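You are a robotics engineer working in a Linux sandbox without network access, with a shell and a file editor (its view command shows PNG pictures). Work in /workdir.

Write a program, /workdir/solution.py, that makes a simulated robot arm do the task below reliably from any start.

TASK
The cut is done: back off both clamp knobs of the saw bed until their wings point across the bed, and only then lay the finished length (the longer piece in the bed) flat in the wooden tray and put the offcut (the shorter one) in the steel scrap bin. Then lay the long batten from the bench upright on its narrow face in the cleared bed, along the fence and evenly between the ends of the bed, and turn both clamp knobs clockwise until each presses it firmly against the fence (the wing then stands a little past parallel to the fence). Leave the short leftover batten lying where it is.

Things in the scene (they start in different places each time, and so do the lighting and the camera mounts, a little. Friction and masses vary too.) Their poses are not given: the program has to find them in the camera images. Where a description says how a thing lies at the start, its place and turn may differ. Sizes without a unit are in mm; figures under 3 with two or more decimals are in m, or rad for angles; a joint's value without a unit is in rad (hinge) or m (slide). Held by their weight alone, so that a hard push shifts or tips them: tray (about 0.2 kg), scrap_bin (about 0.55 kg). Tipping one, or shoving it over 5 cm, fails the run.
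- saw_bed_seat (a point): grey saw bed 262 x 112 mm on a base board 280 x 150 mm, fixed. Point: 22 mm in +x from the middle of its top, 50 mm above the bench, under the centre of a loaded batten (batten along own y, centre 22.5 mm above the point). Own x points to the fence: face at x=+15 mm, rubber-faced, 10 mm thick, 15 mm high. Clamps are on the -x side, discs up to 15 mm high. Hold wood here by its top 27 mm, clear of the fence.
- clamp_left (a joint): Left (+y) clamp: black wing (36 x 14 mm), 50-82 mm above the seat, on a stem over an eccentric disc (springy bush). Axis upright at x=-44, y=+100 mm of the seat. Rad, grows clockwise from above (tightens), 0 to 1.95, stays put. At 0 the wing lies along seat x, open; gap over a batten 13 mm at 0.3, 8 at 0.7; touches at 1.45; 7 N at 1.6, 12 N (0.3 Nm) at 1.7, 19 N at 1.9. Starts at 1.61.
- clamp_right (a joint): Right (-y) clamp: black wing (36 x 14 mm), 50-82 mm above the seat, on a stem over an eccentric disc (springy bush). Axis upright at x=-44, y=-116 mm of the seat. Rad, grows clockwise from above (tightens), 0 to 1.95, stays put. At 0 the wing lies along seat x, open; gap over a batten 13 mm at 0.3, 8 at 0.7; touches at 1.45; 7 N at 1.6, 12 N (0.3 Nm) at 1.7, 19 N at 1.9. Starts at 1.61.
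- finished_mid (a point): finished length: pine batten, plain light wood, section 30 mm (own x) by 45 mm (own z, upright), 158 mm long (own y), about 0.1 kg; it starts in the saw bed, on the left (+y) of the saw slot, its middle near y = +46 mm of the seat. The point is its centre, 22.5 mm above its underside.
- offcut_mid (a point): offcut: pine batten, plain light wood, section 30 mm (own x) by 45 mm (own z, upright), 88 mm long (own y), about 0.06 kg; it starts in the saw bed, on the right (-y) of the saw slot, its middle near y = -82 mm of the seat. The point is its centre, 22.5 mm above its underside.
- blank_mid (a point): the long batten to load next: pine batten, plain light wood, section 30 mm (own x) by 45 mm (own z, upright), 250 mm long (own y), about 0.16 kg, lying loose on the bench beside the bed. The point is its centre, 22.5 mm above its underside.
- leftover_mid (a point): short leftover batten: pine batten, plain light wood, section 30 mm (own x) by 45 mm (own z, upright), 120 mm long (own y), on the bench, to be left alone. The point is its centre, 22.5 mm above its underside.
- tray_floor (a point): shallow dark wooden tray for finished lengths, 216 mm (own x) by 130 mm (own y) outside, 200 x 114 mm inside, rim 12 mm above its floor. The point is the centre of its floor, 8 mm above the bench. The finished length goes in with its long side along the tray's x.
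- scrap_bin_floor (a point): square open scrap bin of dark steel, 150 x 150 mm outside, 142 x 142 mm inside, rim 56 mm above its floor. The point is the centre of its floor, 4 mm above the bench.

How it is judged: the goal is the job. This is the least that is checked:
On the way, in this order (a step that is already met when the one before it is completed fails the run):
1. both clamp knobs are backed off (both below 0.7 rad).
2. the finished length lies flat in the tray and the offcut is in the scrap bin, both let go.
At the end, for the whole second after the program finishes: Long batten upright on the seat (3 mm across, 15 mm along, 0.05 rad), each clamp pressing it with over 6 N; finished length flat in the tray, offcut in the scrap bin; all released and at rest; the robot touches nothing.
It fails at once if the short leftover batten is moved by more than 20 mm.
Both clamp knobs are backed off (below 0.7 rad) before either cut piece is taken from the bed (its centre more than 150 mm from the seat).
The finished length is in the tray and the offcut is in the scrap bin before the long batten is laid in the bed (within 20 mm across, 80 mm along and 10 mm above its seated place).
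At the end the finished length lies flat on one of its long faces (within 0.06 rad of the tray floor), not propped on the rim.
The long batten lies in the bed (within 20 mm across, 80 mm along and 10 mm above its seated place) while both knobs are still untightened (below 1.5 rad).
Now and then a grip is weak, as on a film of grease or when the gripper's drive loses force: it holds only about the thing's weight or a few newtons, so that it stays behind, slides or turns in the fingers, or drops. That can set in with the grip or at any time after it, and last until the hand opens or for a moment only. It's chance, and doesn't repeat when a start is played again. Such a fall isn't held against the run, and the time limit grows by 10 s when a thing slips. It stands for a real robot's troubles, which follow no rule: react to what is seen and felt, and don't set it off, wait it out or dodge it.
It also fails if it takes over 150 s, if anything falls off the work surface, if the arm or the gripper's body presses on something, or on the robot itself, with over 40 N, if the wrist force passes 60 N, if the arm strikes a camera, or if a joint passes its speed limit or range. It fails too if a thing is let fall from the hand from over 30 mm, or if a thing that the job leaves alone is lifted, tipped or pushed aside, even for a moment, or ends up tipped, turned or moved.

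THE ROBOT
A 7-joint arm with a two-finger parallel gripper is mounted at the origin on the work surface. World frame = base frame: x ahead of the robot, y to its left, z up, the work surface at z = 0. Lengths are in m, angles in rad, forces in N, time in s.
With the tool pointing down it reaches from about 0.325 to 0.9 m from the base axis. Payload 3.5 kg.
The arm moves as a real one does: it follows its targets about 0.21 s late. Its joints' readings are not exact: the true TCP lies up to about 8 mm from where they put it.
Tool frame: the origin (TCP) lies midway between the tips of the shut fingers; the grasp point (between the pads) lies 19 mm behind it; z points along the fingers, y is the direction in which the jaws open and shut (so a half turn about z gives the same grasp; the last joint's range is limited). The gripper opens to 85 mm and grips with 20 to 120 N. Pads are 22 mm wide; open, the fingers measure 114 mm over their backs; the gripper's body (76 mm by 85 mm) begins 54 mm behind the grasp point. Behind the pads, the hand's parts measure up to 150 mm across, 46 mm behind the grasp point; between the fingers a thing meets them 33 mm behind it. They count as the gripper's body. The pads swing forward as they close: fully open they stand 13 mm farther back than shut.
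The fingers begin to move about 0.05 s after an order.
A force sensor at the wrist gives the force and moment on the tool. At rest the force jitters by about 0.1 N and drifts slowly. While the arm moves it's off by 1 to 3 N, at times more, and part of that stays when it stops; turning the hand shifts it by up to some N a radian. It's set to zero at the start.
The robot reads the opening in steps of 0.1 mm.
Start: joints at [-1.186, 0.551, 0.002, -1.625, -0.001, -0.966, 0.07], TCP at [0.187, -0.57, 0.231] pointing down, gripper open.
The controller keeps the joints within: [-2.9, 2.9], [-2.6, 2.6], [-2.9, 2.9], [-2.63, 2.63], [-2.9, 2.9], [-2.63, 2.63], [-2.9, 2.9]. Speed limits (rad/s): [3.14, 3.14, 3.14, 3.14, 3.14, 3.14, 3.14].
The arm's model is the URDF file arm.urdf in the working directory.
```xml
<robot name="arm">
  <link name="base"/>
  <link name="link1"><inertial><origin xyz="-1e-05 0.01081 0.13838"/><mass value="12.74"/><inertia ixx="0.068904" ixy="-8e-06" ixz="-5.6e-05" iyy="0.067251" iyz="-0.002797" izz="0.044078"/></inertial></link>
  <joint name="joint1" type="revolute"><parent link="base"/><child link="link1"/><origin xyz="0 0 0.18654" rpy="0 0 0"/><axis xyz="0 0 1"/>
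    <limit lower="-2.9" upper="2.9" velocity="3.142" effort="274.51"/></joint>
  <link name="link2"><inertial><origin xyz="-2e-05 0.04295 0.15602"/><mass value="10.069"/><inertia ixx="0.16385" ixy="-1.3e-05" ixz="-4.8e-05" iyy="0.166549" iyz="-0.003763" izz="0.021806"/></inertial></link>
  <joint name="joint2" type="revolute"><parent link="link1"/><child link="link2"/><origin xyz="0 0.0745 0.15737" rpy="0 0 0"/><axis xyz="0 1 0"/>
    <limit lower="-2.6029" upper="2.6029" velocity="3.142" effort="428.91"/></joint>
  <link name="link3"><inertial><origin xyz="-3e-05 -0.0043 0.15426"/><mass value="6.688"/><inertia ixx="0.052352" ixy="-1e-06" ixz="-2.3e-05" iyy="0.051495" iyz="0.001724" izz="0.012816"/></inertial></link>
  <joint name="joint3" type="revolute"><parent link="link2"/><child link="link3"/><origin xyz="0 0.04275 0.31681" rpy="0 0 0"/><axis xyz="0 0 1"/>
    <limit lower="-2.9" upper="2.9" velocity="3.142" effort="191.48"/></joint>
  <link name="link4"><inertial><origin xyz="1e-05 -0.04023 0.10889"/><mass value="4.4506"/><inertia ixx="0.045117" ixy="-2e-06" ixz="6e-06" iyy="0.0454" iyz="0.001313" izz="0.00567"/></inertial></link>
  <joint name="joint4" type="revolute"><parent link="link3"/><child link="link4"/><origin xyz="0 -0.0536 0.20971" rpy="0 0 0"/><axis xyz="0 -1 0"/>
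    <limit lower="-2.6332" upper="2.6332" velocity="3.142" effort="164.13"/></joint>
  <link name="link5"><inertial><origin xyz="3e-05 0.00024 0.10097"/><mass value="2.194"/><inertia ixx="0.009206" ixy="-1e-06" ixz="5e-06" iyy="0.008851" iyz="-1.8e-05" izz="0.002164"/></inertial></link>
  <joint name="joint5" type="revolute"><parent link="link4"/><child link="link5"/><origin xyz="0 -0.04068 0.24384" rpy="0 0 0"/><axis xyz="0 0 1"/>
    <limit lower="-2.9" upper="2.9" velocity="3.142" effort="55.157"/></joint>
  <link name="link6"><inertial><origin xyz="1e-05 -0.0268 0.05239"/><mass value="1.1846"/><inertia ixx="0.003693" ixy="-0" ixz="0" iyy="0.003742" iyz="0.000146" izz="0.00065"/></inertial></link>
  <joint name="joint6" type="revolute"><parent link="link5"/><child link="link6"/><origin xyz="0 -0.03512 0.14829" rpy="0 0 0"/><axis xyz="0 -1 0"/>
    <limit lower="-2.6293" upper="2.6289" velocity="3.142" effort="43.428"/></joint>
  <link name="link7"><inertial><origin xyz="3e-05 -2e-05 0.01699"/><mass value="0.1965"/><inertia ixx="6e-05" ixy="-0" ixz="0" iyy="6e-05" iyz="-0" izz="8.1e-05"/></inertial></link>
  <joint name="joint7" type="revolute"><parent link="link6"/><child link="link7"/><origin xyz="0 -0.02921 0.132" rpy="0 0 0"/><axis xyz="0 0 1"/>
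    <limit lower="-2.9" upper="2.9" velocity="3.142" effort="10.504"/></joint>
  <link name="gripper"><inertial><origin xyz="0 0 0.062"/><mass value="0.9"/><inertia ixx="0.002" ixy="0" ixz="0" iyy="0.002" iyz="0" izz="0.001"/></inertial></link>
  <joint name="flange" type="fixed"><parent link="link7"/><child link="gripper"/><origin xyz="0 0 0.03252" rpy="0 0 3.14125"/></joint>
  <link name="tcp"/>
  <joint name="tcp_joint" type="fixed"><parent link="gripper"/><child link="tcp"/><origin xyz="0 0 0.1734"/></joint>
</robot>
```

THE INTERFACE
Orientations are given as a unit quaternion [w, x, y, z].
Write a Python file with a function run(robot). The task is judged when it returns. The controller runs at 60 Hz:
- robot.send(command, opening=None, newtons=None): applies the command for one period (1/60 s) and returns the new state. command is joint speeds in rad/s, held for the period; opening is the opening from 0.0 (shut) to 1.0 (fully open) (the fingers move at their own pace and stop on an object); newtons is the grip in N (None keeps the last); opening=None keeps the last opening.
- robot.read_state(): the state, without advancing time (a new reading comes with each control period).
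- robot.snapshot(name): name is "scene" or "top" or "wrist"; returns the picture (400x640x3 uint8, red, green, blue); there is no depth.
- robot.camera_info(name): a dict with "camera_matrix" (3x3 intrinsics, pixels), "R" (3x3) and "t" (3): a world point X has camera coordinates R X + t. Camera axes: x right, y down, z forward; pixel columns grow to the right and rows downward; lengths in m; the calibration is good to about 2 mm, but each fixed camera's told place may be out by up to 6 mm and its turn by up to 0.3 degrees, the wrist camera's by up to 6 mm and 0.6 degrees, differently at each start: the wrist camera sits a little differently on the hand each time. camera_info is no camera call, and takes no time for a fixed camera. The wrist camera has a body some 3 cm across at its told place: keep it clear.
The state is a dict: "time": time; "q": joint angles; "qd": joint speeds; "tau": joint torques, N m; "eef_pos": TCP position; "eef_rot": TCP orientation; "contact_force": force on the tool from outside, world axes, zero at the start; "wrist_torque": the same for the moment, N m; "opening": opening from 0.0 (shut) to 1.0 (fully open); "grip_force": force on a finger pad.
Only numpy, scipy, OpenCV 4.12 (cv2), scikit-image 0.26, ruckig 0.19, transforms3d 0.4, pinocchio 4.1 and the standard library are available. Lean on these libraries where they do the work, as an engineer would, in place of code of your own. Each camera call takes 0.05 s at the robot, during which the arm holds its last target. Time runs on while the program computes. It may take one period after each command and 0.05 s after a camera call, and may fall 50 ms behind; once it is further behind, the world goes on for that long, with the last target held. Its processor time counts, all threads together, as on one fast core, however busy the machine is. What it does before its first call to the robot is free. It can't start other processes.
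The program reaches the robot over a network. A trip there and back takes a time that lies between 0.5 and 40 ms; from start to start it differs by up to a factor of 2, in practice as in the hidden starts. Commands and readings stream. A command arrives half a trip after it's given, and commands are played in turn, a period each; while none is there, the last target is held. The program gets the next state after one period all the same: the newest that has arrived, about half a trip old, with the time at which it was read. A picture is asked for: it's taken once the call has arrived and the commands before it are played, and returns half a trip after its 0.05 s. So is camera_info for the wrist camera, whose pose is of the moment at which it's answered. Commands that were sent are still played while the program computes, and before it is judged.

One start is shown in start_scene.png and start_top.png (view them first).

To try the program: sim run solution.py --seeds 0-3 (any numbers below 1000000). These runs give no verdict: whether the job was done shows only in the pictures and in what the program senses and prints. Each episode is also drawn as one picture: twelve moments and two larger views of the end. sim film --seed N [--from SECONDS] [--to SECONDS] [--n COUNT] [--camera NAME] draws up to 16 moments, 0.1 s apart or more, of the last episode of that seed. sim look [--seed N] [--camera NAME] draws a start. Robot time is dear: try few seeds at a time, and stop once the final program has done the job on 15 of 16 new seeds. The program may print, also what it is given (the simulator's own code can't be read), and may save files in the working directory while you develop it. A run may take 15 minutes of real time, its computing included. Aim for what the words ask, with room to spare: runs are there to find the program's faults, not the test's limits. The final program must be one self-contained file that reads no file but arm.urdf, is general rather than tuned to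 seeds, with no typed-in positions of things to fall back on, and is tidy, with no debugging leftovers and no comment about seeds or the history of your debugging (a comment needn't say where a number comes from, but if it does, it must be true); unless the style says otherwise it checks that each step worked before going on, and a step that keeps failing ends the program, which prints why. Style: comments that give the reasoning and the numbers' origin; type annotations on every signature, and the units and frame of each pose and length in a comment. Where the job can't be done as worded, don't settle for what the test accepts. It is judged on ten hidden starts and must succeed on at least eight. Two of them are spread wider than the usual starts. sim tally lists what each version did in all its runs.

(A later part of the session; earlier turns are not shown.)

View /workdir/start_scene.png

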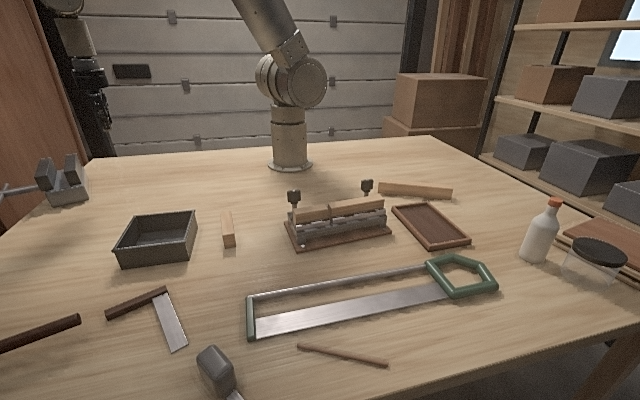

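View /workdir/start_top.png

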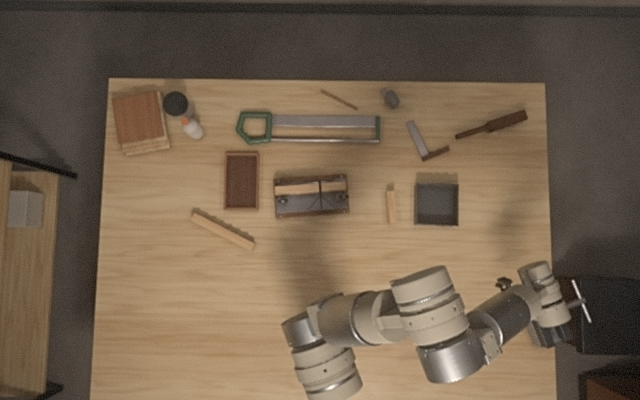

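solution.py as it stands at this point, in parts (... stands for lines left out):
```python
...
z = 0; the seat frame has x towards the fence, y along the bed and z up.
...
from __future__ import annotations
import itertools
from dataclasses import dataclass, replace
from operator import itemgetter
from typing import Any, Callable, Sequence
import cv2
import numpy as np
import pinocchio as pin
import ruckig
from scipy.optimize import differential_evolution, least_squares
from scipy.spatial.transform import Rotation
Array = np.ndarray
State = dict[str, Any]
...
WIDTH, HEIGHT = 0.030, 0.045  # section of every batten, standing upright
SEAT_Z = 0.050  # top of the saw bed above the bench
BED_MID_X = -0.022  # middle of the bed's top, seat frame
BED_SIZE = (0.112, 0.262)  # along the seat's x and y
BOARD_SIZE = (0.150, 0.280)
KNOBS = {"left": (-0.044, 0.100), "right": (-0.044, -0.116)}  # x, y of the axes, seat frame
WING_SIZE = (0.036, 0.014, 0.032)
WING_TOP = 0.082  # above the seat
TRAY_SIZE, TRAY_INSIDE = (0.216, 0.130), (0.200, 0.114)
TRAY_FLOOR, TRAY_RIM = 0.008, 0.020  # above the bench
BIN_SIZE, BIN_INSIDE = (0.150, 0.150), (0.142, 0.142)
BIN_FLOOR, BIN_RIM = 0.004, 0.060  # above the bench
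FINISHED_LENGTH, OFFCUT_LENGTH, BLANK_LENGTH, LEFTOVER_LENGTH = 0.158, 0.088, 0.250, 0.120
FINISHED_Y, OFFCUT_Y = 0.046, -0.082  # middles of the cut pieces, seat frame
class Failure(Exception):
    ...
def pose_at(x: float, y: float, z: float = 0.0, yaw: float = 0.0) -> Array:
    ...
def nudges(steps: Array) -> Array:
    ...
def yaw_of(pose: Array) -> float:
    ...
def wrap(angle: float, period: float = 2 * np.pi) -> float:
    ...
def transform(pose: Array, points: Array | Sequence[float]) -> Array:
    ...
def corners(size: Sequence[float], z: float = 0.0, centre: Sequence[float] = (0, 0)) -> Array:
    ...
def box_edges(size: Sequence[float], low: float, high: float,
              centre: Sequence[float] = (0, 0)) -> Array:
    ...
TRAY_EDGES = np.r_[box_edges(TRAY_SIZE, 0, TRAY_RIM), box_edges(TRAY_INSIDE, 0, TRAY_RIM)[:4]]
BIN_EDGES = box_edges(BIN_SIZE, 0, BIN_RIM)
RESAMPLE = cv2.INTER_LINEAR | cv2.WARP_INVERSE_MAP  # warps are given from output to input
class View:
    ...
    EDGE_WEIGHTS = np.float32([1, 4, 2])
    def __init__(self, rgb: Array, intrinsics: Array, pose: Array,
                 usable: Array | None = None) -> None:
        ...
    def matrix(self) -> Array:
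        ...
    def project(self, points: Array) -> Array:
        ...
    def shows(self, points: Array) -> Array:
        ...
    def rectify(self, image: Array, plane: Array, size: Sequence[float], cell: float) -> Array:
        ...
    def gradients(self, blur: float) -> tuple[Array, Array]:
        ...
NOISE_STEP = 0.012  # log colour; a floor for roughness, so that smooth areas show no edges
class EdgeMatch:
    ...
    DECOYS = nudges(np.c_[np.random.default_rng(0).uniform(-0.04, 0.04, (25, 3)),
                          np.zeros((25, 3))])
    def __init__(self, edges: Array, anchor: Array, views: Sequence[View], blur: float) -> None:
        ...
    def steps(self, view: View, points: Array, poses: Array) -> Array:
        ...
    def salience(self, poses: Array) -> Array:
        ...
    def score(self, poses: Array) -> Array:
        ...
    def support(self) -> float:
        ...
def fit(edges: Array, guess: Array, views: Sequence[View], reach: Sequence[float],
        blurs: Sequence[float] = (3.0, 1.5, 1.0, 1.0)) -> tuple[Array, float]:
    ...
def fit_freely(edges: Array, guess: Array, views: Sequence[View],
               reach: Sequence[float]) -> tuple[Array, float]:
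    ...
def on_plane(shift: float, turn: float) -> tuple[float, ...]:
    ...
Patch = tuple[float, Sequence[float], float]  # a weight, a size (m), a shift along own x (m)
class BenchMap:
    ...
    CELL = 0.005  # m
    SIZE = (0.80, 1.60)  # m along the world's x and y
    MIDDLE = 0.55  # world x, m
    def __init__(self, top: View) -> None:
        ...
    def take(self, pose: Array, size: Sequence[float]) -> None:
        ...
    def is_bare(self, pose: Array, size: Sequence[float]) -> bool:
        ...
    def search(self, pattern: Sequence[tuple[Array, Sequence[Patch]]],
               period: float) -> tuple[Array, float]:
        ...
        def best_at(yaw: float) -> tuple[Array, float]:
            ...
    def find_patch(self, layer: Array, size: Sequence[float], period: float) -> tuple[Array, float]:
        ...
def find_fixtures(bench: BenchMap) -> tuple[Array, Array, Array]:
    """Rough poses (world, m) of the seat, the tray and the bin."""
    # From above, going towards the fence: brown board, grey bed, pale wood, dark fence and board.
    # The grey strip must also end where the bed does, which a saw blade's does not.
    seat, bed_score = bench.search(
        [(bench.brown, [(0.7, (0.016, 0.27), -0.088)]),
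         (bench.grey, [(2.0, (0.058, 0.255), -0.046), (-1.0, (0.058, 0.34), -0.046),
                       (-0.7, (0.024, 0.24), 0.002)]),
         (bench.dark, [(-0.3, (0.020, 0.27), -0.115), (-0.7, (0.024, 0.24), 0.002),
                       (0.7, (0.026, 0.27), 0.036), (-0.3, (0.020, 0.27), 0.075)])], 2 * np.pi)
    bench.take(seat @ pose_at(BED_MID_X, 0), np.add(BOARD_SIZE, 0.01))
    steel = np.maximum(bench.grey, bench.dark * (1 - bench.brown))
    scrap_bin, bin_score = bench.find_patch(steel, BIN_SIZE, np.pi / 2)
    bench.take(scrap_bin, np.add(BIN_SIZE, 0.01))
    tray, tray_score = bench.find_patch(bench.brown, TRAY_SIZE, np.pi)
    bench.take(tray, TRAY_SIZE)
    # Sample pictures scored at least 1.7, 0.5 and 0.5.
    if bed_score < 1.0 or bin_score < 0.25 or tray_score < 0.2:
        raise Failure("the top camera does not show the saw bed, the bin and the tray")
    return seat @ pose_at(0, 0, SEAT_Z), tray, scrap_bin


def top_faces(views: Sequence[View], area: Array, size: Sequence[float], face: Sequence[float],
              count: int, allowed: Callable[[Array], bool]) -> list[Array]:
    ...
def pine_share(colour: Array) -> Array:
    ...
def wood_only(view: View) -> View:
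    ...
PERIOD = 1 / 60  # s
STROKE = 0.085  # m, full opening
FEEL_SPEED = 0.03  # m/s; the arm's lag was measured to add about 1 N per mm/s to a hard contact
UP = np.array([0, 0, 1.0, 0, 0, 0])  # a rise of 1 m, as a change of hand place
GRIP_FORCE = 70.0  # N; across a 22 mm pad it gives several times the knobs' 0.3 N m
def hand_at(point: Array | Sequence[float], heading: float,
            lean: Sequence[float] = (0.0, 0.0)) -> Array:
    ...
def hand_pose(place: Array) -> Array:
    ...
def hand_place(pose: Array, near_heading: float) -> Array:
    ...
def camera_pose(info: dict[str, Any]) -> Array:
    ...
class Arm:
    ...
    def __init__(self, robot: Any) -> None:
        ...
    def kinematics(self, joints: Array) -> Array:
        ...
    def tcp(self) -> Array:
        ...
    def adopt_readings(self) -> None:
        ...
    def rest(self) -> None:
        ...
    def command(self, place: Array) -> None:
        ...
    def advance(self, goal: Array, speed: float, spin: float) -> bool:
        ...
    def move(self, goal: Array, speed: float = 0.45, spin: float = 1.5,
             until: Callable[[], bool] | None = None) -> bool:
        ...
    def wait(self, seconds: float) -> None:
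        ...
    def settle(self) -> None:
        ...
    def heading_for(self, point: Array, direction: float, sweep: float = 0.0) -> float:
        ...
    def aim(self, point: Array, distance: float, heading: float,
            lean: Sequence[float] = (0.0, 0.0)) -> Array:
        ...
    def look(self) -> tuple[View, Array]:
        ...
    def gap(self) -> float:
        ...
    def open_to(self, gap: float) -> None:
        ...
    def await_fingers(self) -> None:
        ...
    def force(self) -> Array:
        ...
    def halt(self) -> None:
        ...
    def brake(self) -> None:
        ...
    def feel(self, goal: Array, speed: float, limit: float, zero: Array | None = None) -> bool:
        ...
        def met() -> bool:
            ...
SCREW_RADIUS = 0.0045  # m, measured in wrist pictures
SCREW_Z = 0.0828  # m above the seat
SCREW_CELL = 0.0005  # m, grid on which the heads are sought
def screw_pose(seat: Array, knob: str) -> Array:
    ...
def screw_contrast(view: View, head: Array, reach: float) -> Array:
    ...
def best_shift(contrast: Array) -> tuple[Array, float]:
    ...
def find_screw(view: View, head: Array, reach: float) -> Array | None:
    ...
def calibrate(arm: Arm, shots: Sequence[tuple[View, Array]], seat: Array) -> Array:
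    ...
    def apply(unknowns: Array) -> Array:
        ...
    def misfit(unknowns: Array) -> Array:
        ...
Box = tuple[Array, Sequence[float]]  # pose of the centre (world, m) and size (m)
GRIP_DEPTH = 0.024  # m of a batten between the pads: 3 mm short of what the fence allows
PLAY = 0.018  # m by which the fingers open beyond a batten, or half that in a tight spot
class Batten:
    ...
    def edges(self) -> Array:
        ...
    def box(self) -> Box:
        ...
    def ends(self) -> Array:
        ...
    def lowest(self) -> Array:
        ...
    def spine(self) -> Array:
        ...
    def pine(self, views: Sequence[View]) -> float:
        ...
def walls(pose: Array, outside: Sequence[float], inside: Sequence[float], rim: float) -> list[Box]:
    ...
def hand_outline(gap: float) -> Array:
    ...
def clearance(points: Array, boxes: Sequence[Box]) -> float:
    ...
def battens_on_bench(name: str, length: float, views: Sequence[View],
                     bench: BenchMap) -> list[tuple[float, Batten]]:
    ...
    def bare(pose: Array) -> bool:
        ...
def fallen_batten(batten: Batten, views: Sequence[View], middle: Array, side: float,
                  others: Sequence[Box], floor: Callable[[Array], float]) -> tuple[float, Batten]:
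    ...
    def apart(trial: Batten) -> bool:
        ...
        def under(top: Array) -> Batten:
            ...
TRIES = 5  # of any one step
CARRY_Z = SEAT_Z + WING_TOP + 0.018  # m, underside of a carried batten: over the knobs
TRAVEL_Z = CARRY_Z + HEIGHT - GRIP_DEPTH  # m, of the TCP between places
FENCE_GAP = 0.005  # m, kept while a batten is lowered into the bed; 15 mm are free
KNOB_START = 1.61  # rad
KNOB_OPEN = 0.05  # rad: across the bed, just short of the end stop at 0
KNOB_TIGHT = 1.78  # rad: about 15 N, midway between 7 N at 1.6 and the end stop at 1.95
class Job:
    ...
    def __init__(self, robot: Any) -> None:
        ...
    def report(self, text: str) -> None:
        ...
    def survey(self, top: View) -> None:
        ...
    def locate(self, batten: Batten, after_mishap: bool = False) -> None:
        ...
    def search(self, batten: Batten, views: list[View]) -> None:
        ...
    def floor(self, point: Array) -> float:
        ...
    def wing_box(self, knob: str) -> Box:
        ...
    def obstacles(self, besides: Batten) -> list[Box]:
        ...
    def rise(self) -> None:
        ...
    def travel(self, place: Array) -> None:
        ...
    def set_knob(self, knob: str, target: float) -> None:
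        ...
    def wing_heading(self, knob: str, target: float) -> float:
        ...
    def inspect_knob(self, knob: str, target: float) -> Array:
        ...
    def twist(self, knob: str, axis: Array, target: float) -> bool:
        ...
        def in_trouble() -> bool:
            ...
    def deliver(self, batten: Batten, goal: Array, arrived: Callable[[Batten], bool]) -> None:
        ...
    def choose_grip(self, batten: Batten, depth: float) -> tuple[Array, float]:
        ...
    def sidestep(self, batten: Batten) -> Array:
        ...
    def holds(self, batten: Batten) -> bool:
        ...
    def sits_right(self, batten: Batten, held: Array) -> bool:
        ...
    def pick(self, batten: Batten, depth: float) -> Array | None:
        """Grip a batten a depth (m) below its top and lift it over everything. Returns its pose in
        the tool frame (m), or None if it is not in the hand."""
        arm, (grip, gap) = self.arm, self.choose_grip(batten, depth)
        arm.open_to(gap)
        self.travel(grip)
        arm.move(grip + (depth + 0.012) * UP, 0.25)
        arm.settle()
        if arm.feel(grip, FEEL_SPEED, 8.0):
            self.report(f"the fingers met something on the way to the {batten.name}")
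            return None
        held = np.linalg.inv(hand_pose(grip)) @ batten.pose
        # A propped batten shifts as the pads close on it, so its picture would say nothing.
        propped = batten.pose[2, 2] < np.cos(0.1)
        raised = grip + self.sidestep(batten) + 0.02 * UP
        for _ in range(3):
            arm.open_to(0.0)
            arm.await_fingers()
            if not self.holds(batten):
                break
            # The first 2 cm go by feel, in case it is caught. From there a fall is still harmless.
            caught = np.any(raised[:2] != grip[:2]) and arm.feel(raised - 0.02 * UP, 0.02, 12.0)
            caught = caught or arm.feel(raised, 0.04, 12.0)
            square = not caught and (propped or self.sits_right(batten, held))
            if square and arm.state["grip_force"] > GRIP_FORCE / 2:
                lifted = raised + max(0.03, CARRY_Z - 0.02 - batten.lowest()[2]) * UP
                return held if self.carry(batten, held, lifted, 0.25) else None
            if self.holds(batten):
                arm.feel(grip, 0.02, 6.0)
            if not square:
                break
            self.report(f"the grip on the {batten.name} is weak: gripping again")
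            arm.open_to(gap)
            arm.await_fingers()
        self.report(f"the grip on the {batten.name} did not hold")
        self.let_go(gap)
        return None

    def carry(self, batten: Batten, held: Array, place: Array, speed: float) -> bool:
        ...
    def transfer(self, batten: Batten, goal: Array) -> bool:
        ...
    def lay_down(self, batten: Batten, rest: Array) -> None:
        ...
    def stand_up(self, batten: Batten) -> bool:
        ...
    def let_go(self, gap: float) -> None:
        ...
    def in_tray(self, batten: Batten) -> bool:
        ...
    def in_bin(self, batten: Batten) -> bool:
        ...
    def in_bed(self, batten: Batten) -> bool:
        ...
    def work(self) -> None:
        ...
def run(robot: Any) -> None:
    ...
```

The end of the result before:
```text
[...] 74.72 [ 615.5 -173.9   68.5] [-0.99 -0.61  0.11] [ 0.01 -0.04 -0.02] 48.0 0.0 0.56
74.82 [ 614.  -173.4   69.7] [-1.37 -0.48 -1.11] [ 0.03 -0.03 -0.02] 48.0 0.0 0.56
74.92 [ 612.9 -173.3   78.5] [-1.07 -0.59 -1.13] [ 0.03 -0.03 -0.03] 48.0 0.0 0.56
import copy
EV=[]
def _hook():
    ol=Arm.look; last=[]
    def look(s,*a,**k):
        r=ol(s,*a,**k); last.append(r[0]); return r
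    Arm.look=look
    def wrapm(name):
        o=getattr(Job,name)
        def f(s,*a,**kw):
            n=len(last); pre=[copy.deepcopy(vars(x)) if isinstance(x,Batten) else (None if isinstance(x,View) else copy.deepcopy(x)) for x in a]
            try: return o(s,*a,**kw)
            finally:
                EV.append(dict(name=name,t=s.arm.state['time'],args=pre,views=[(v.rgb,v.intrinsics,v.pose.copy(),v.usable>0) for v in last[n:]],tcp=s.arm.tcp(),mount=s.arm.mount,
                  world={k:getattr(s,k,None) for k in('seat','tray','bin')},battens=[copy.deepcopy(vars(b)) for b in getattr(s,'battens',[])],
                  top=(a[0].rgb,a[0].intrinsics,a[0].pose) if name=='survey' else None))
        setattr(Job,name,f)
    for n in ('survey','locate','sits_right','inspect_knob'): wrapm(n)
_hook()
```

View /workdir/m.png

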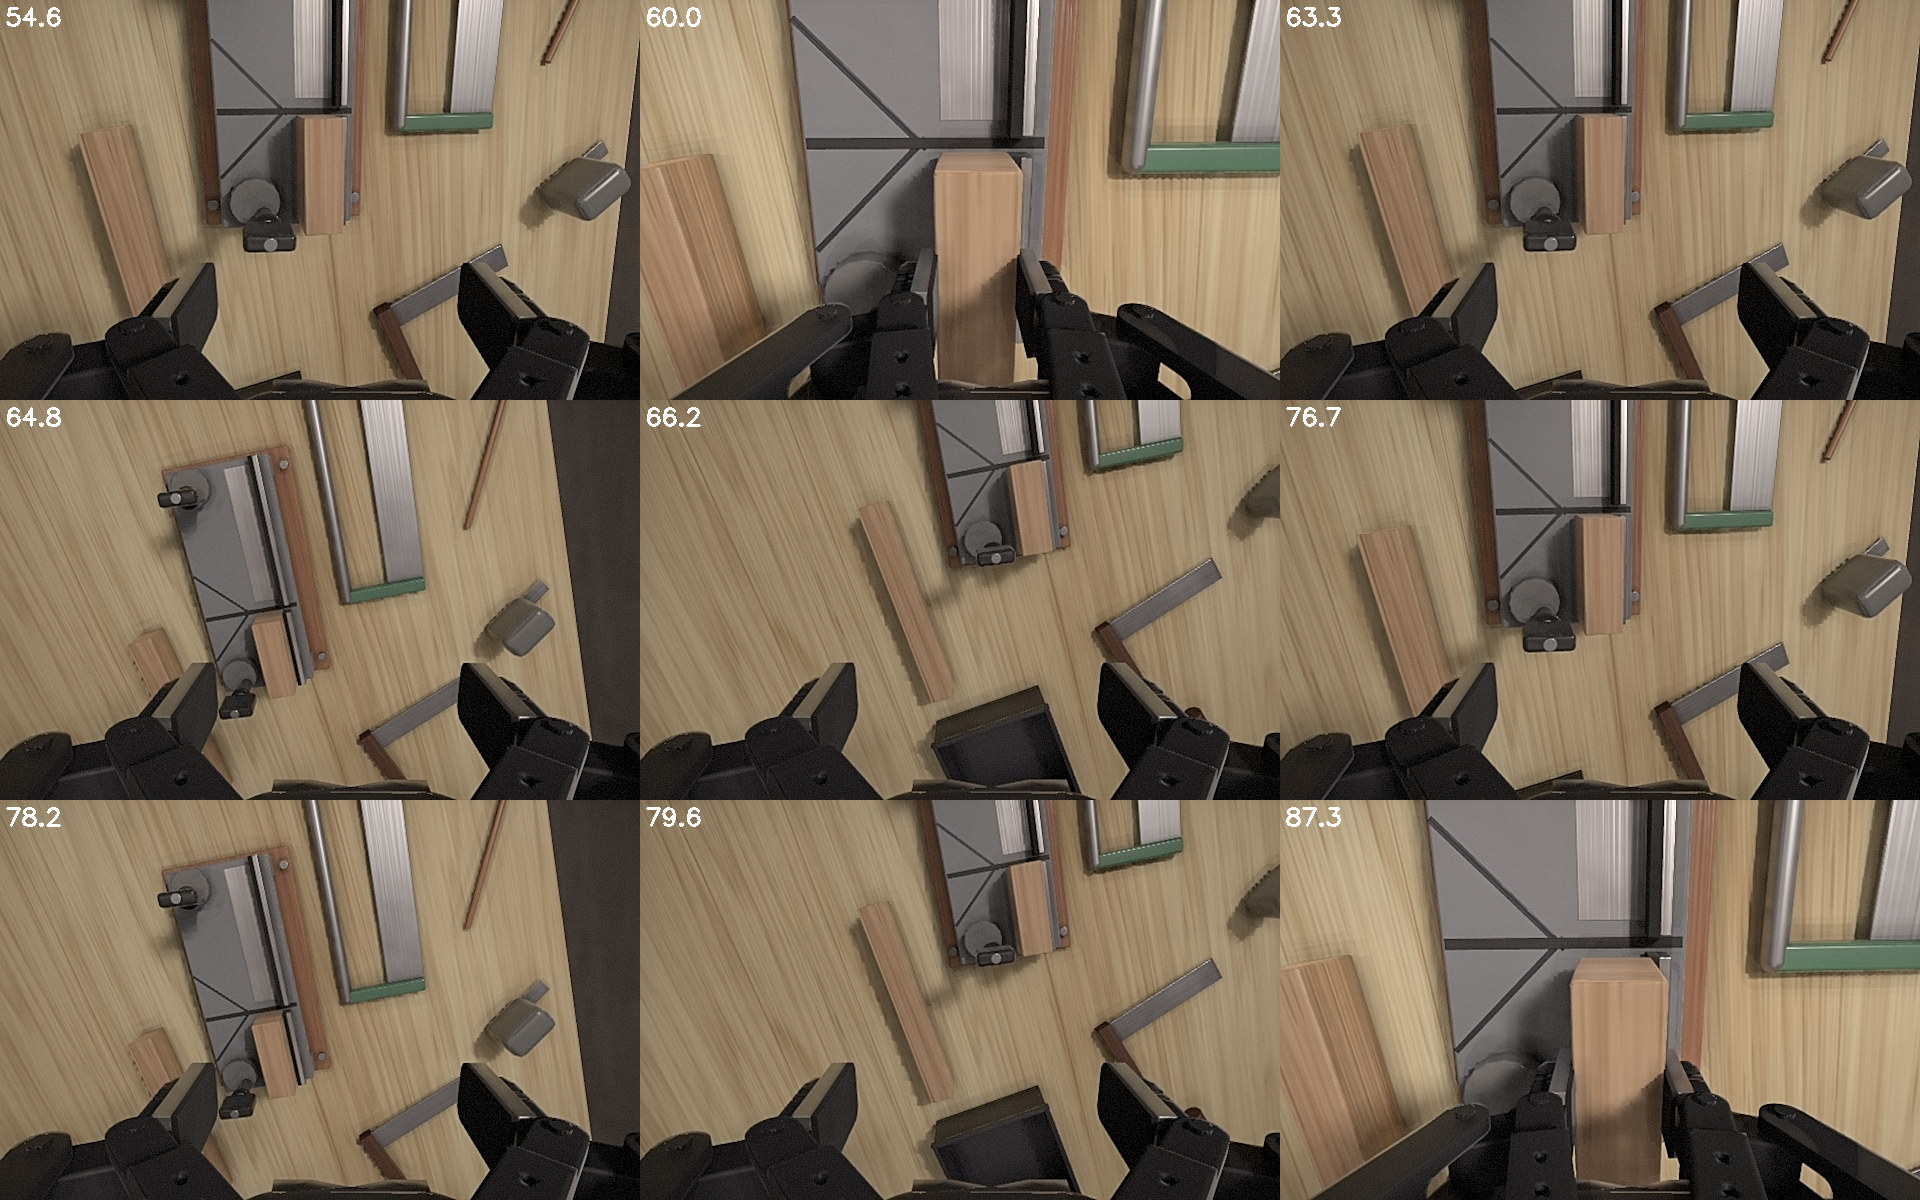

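```bash
cd /workdir && cat > dev/e32.py <<'EOF'
exec(open('dev/ed.py').read())
sub('''        raised = grip + self.sidestep(batten) + 0.02 * UP
''','''        aside, raised = grip + self.sidestep(batten), grip + self.sidestep(batten) + 0.02 * UP
        free = arm.force()  # closing, the pads swing forward and press the batten down
''')
sub('''        aside, raised = grip + self.sidestep(batten), grip + self.sidestep(batten) + 0.02 * UP
''','''        aside = grip + self.sidestep(batten)
''')
sub('''            caught = np.any(raised[:2] != grip[:2]) and arm.feel(raised - 0.02 * UP, 0.02, 12.0)
            caught = caught or arm.feel(raised, 0.04, 12.0)
''','''            caught = (np.any(aside != grip) and arm.feel(aside, 0.02, 15.0, free)
                      or arm.feel(aside + 0.02 * UP, 0.04, 15.0, free))
''')
sub("lifted = raised + max(0.03, CARRY_Z - 0.02 - batten.lowest()[2]) * UP","lifted = aside + max(0.05, CARRY_Z - batten.lowest()[2]) * UP")
sub("    # Sample pictures scored at least 1.7, 0.5 and 0.5.","    # Sample pictures scored at least 1.7, 0.5 and 0.5; about half of that is asked for.")
save()
EOF
python3 dev/e32.py; awk 'length>100' solution.py; cp solution.py dev/final_a.py; sim run solution.py --seeds 100-103
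```

```text
seed 100: ran (136.72 s, 9.12 s of it while the program computed)
  peaks (forces smoothed over 0.04 s; joint_speed as a share of its limit): {'wrist_N': 20.74, 'joint_speed': 0.67}
  printed:
     27.1 s  the left knob is seen at 0.06 rad
     35.2 s  the right knob is seen at 0.06 rad
     52.2 s  the finished length is seen in place
     60.7 s  the grip on the offcut did not hold
     66.2 s  the offcut is found 0.001 m from where it was expected
     82.7 s  the offcut is seen in place
     91.6 s  the grip on the long batten did not hold
     97.8 s  the long batten is found 0.002 m from where it was expected
    117.3 s  the long batten is seen in place
    125.7 s  the left knob is seen at 1.76 rad
    134.2 s  the right knob is seen at 1.77 rad
    135.4 s  done; the knobs were tightened with left 0.24 N m, right 0.25 N m
seed 101: ran (108.82 s, 4.03 s of it while the program computed)
  peaks (forces smoothed over 0.04 s; joint_speed as a share of its limit): {'wrist_N': 13.27, 'joint_speed': 0.59}
  printed:
     27.2 s  the left knob is seen at 0.06 rad
     35.4 s  the right knob is seen at 0.04 rad
     52.6 s  the finished length is seen in place
     71.0 s  the offcut is seen in place
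     89.3 s  the long batten is seen in place
     97.8 s  the left knob is seen at 1.77 rad
    106.2 s  the right knob is seen at 1.78 rad
    107.5 s  done; the knobs were tightened with left 0.22 N m, right 0.22 N m
seed 102: ran (121.01 s, 6.16 s of it while the program computed)
  peaks (forces smoothed over 0.04 s; joint_speed as a share of its limit): {'wrist_N': 21.45, 'joint_speed': 0.6}
  printed:
     27.1 s  the left knob is seen at 0.07 rad
     35.3 s  the right knob is seen at 0.10 rad
     52.5 s  the finished length is seen in place
     60.8 s  the grip on the offcut did not hold
     66.2 s  the offcut is found 0.001 m from where it was expected
     83.8 s  the offcut is seen in place
    101.5 s  the long batten is seen in place
    110.0 s  the left knob is seen at 1.75 rad
    118.4 s  the right knob is seen at 1.75 rad
    119.7 s  done; the knobs were tightened with left 0.22 N m, right 0.23 N m
seed 103: ran (112.21 s, 3.97 s of it while the program computed)
  peaks (forces smoothed over 0.04 s; joint_speed as a share of its limit): {'wrist_N': 24.32, 'joint_speed': 0.59}
  printed:
     27.2 s  the left knob is seen at 0.04 rad
     35.4 s  the right knob is seen at 0.05 rad
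     43.8 s  the grip on the finished length is weak: gripping again
     48.6 s  the finished length is not square in the fingers
     56.2 s  the finished length is seen in place
     74.3 s  the offcut is seen in place
     92.8 s  the long batten is seen in place
    101.2 s  the left knob is seen at 1.78 rad
    109.7 s  the right knob is seen at 1.78 rad
    110.9 s  done; the knobs were tightened with left 0.22 N m, right 0.23 N m
seed 100 drawn, picture: /workdir/pics/film_66_100.png
seed 101 drawn, picture: /workdir/pics/film_66_101.png
seed 102 drawn, picture: /workdir/pics/film_66_102.png
seed 103 drawn, picture: /workdir/pics/film_66_103.png
4 run
```

View /workdir/pics/film_66_100.png

```bash
cd /workdir && sim film --seed 100 --from 58 --to 61 --n 8 --camera wrist; sim film --seed 102 --from 58 --to 61 --n 8 --camera wrist;  sim film --seed 100 --from 88.8 --to 91.8 --n 8 --camera wrist
```

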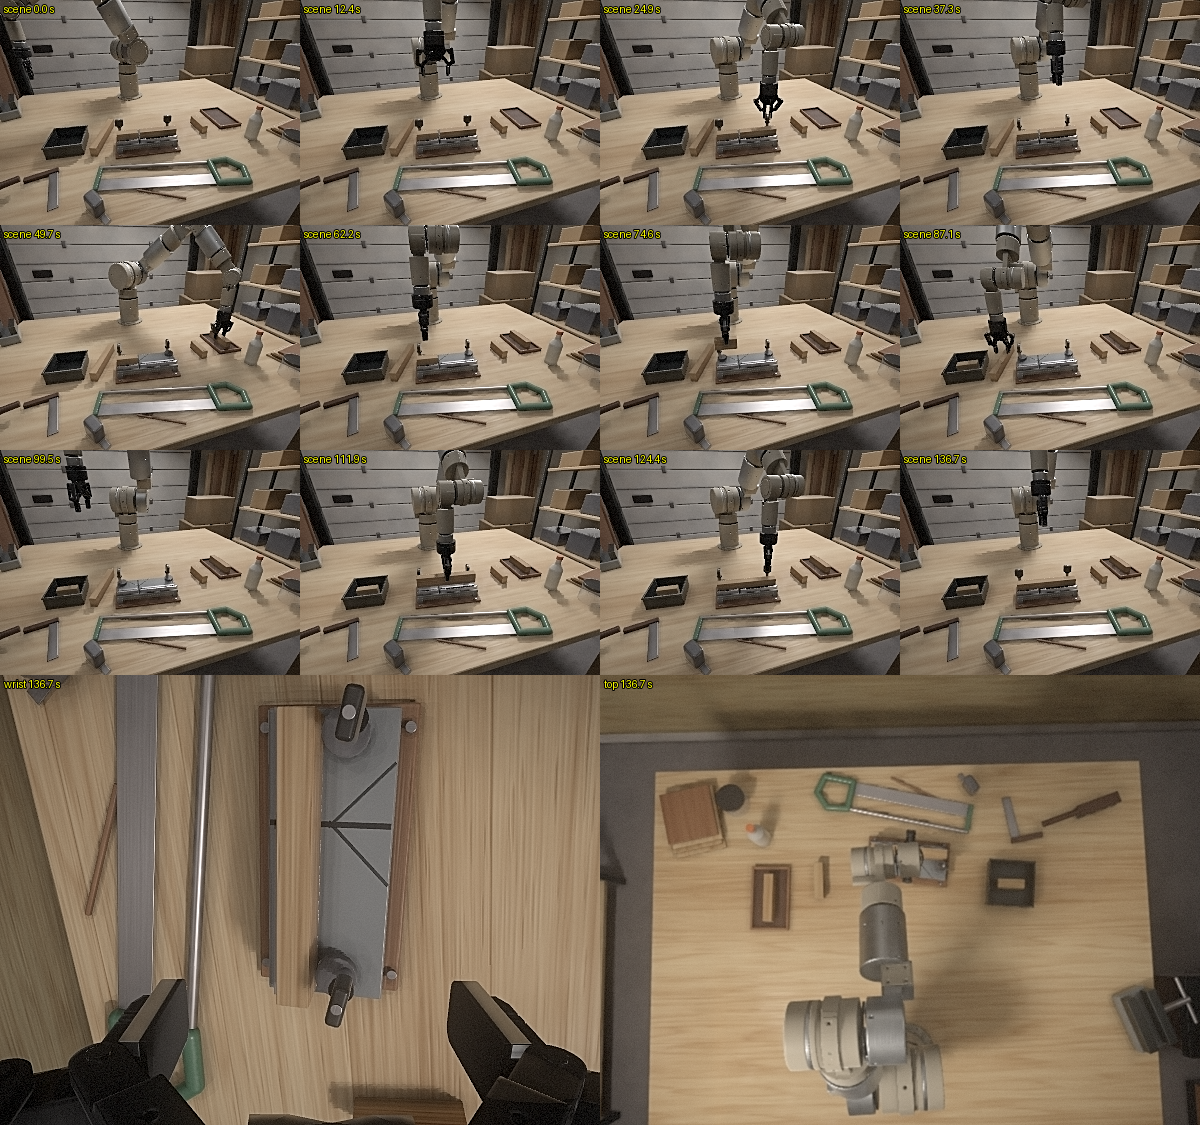

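```text
picture: /workdir/pics/part_1_100.png
picture: /workdir/pics/part_2_102.png
picture: /workdir/pics/part_3_100.png
```

```bash
cd /workdir && python3 -c "
import cv2,numpy as np
im=[cv2.imread('pics/'+f) for f in ('part_1_100.png','part_2_102.png','part_3_100.png')]
print([i.shape for i in im]); cv2.imwrite('m.png',np.vstack(im))"
```

View /workdir/m.png

```text
[(900, 1200, 3), (900, 1200, 3), (900, 1200, 3)]
```

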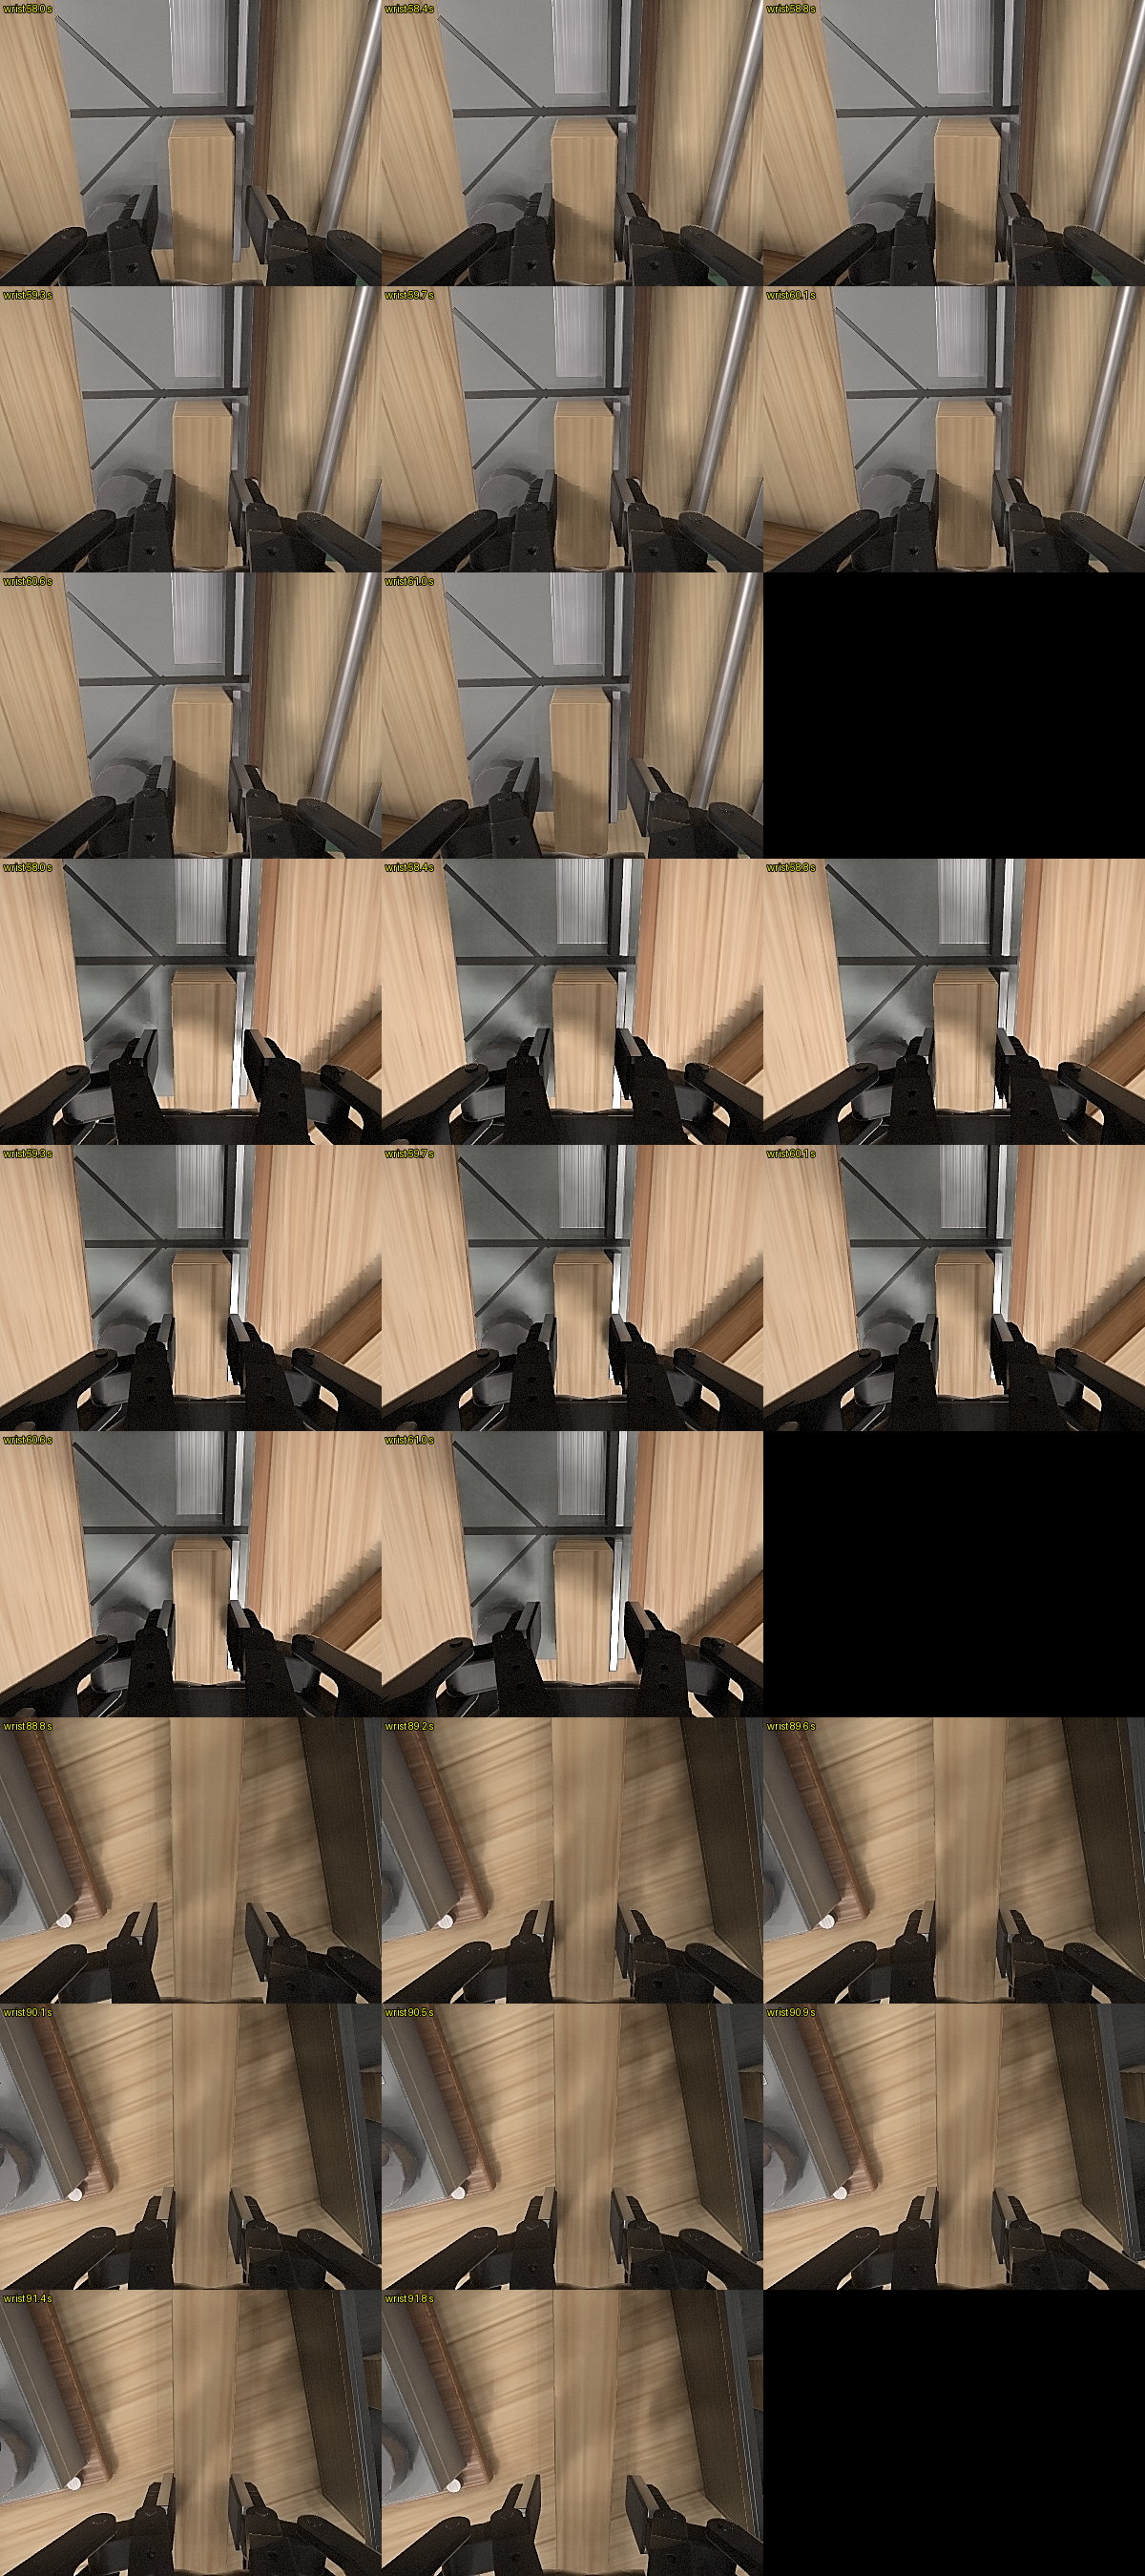

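```bash
cd /workdir && sim run solution.py --seeds 104-107 | tee v2.log
```

```text
seed 104: ran (108.07 s, 3.83 s of it while the program computed)
  peaks (forces smoothed over 0.04 s; joint_speed as a share of its limit): {'wrist_N': 15.54, 'joint_speed': 0.65}
  printed:
     26.9 s  the left knob is seen at 0.10 rad
     35.2 s  the right knob is seen at 0.00 rad
     52.2 s  the finished length is seen in place
     68.8 s  the offcut is seen in place
     87.0 s  the long batten is seen in place
     95.5 s  the left knob is seen at 1.79 rad
    105.3 s  the right knob is seen at 1.74 rad
    106.8 s  done; the knobs were tightened with left 0.23 N m, right 0.23 N m
seed 105: ran (106.67 s, 4.14 s of it while the program computed)
  peaks (forces smoothed over 0.04 s; joint_speed as a share of its limit): {'wrist_N': 17.46, 'joint_speed': 0.6}
  printed:
     27.1 s  the left knob is seen at 0.04 rad
     35.3 s  the right knob is seen at 0.04 rad
     52.3 s  the finished length is seen in place
     69.1 s  the offcut is seen in place
     87.2 s  the long batten is seen in place
     95.6 s  the left knob is seen at 1.77 rad
    104.1 s  the right knob is seen at 1.76 rad
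    105.4 s  done; the knobs were tightened with left 0.24 N m, right 0.23 N m
seed 106: ran (106.61 s, 3.8 s of it while the program computed)
  peaks (forces smoothed over 0.04 s; joint_speed as a share of its limit): {'wrist_N': 11.79, 'joint_speed': 0.66}
  printed:
     26.7 s  the left knob is seen at 0.06 rad
     34.9 s  the right knob is seen at 0.06 rad
     52.0 s  the finished length is seen in place
     68.7 s  the offcut is seen in place
     87.2 s  the long batten is seen in place
     95.5 s  the left knob is seen at 1.79 rad
    104.0 s  the right knob is seen at 1.78 rad
    105.3 s  done; the knobs were tightened with left 0.25 N m, right 0.25 N m
seed 107: ran (105.44 s, 4.01 s of it while the program computed)
  peaks (forces smoothed over 0.04 s; joint_speed as a share of its limit): {'wrist_N': 14.85, 'joint_speed': 0.58}
  printed:
     27.2 s  the left knob is seen at 0.06 rad
     35.4 s  the right knob is seen at 0.06 rad
     52.4 s  the finished length is seen in place
     68.9 s  the offcut is seen in place
     86.2 s  the long batten is seen in place
     94.4 s  the left knob is seen at 1.77 rad
    102.9 s  the right knob is seen at 1.75 rad
    104.1 s  done; the knobs were tightened with left 0.23 N m, right 0.23 N m
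seed 104 drawn, picture: /workdir/pics/film_70_104.png
seed 105 drawn, picture: /workdir/pics/film_70_105.png
seed 106 drawn, picture: /workdir/pics/film_70_106.png
seed 107 drawn, picture: /workdir/pics/film_70_107.png
4 run
```

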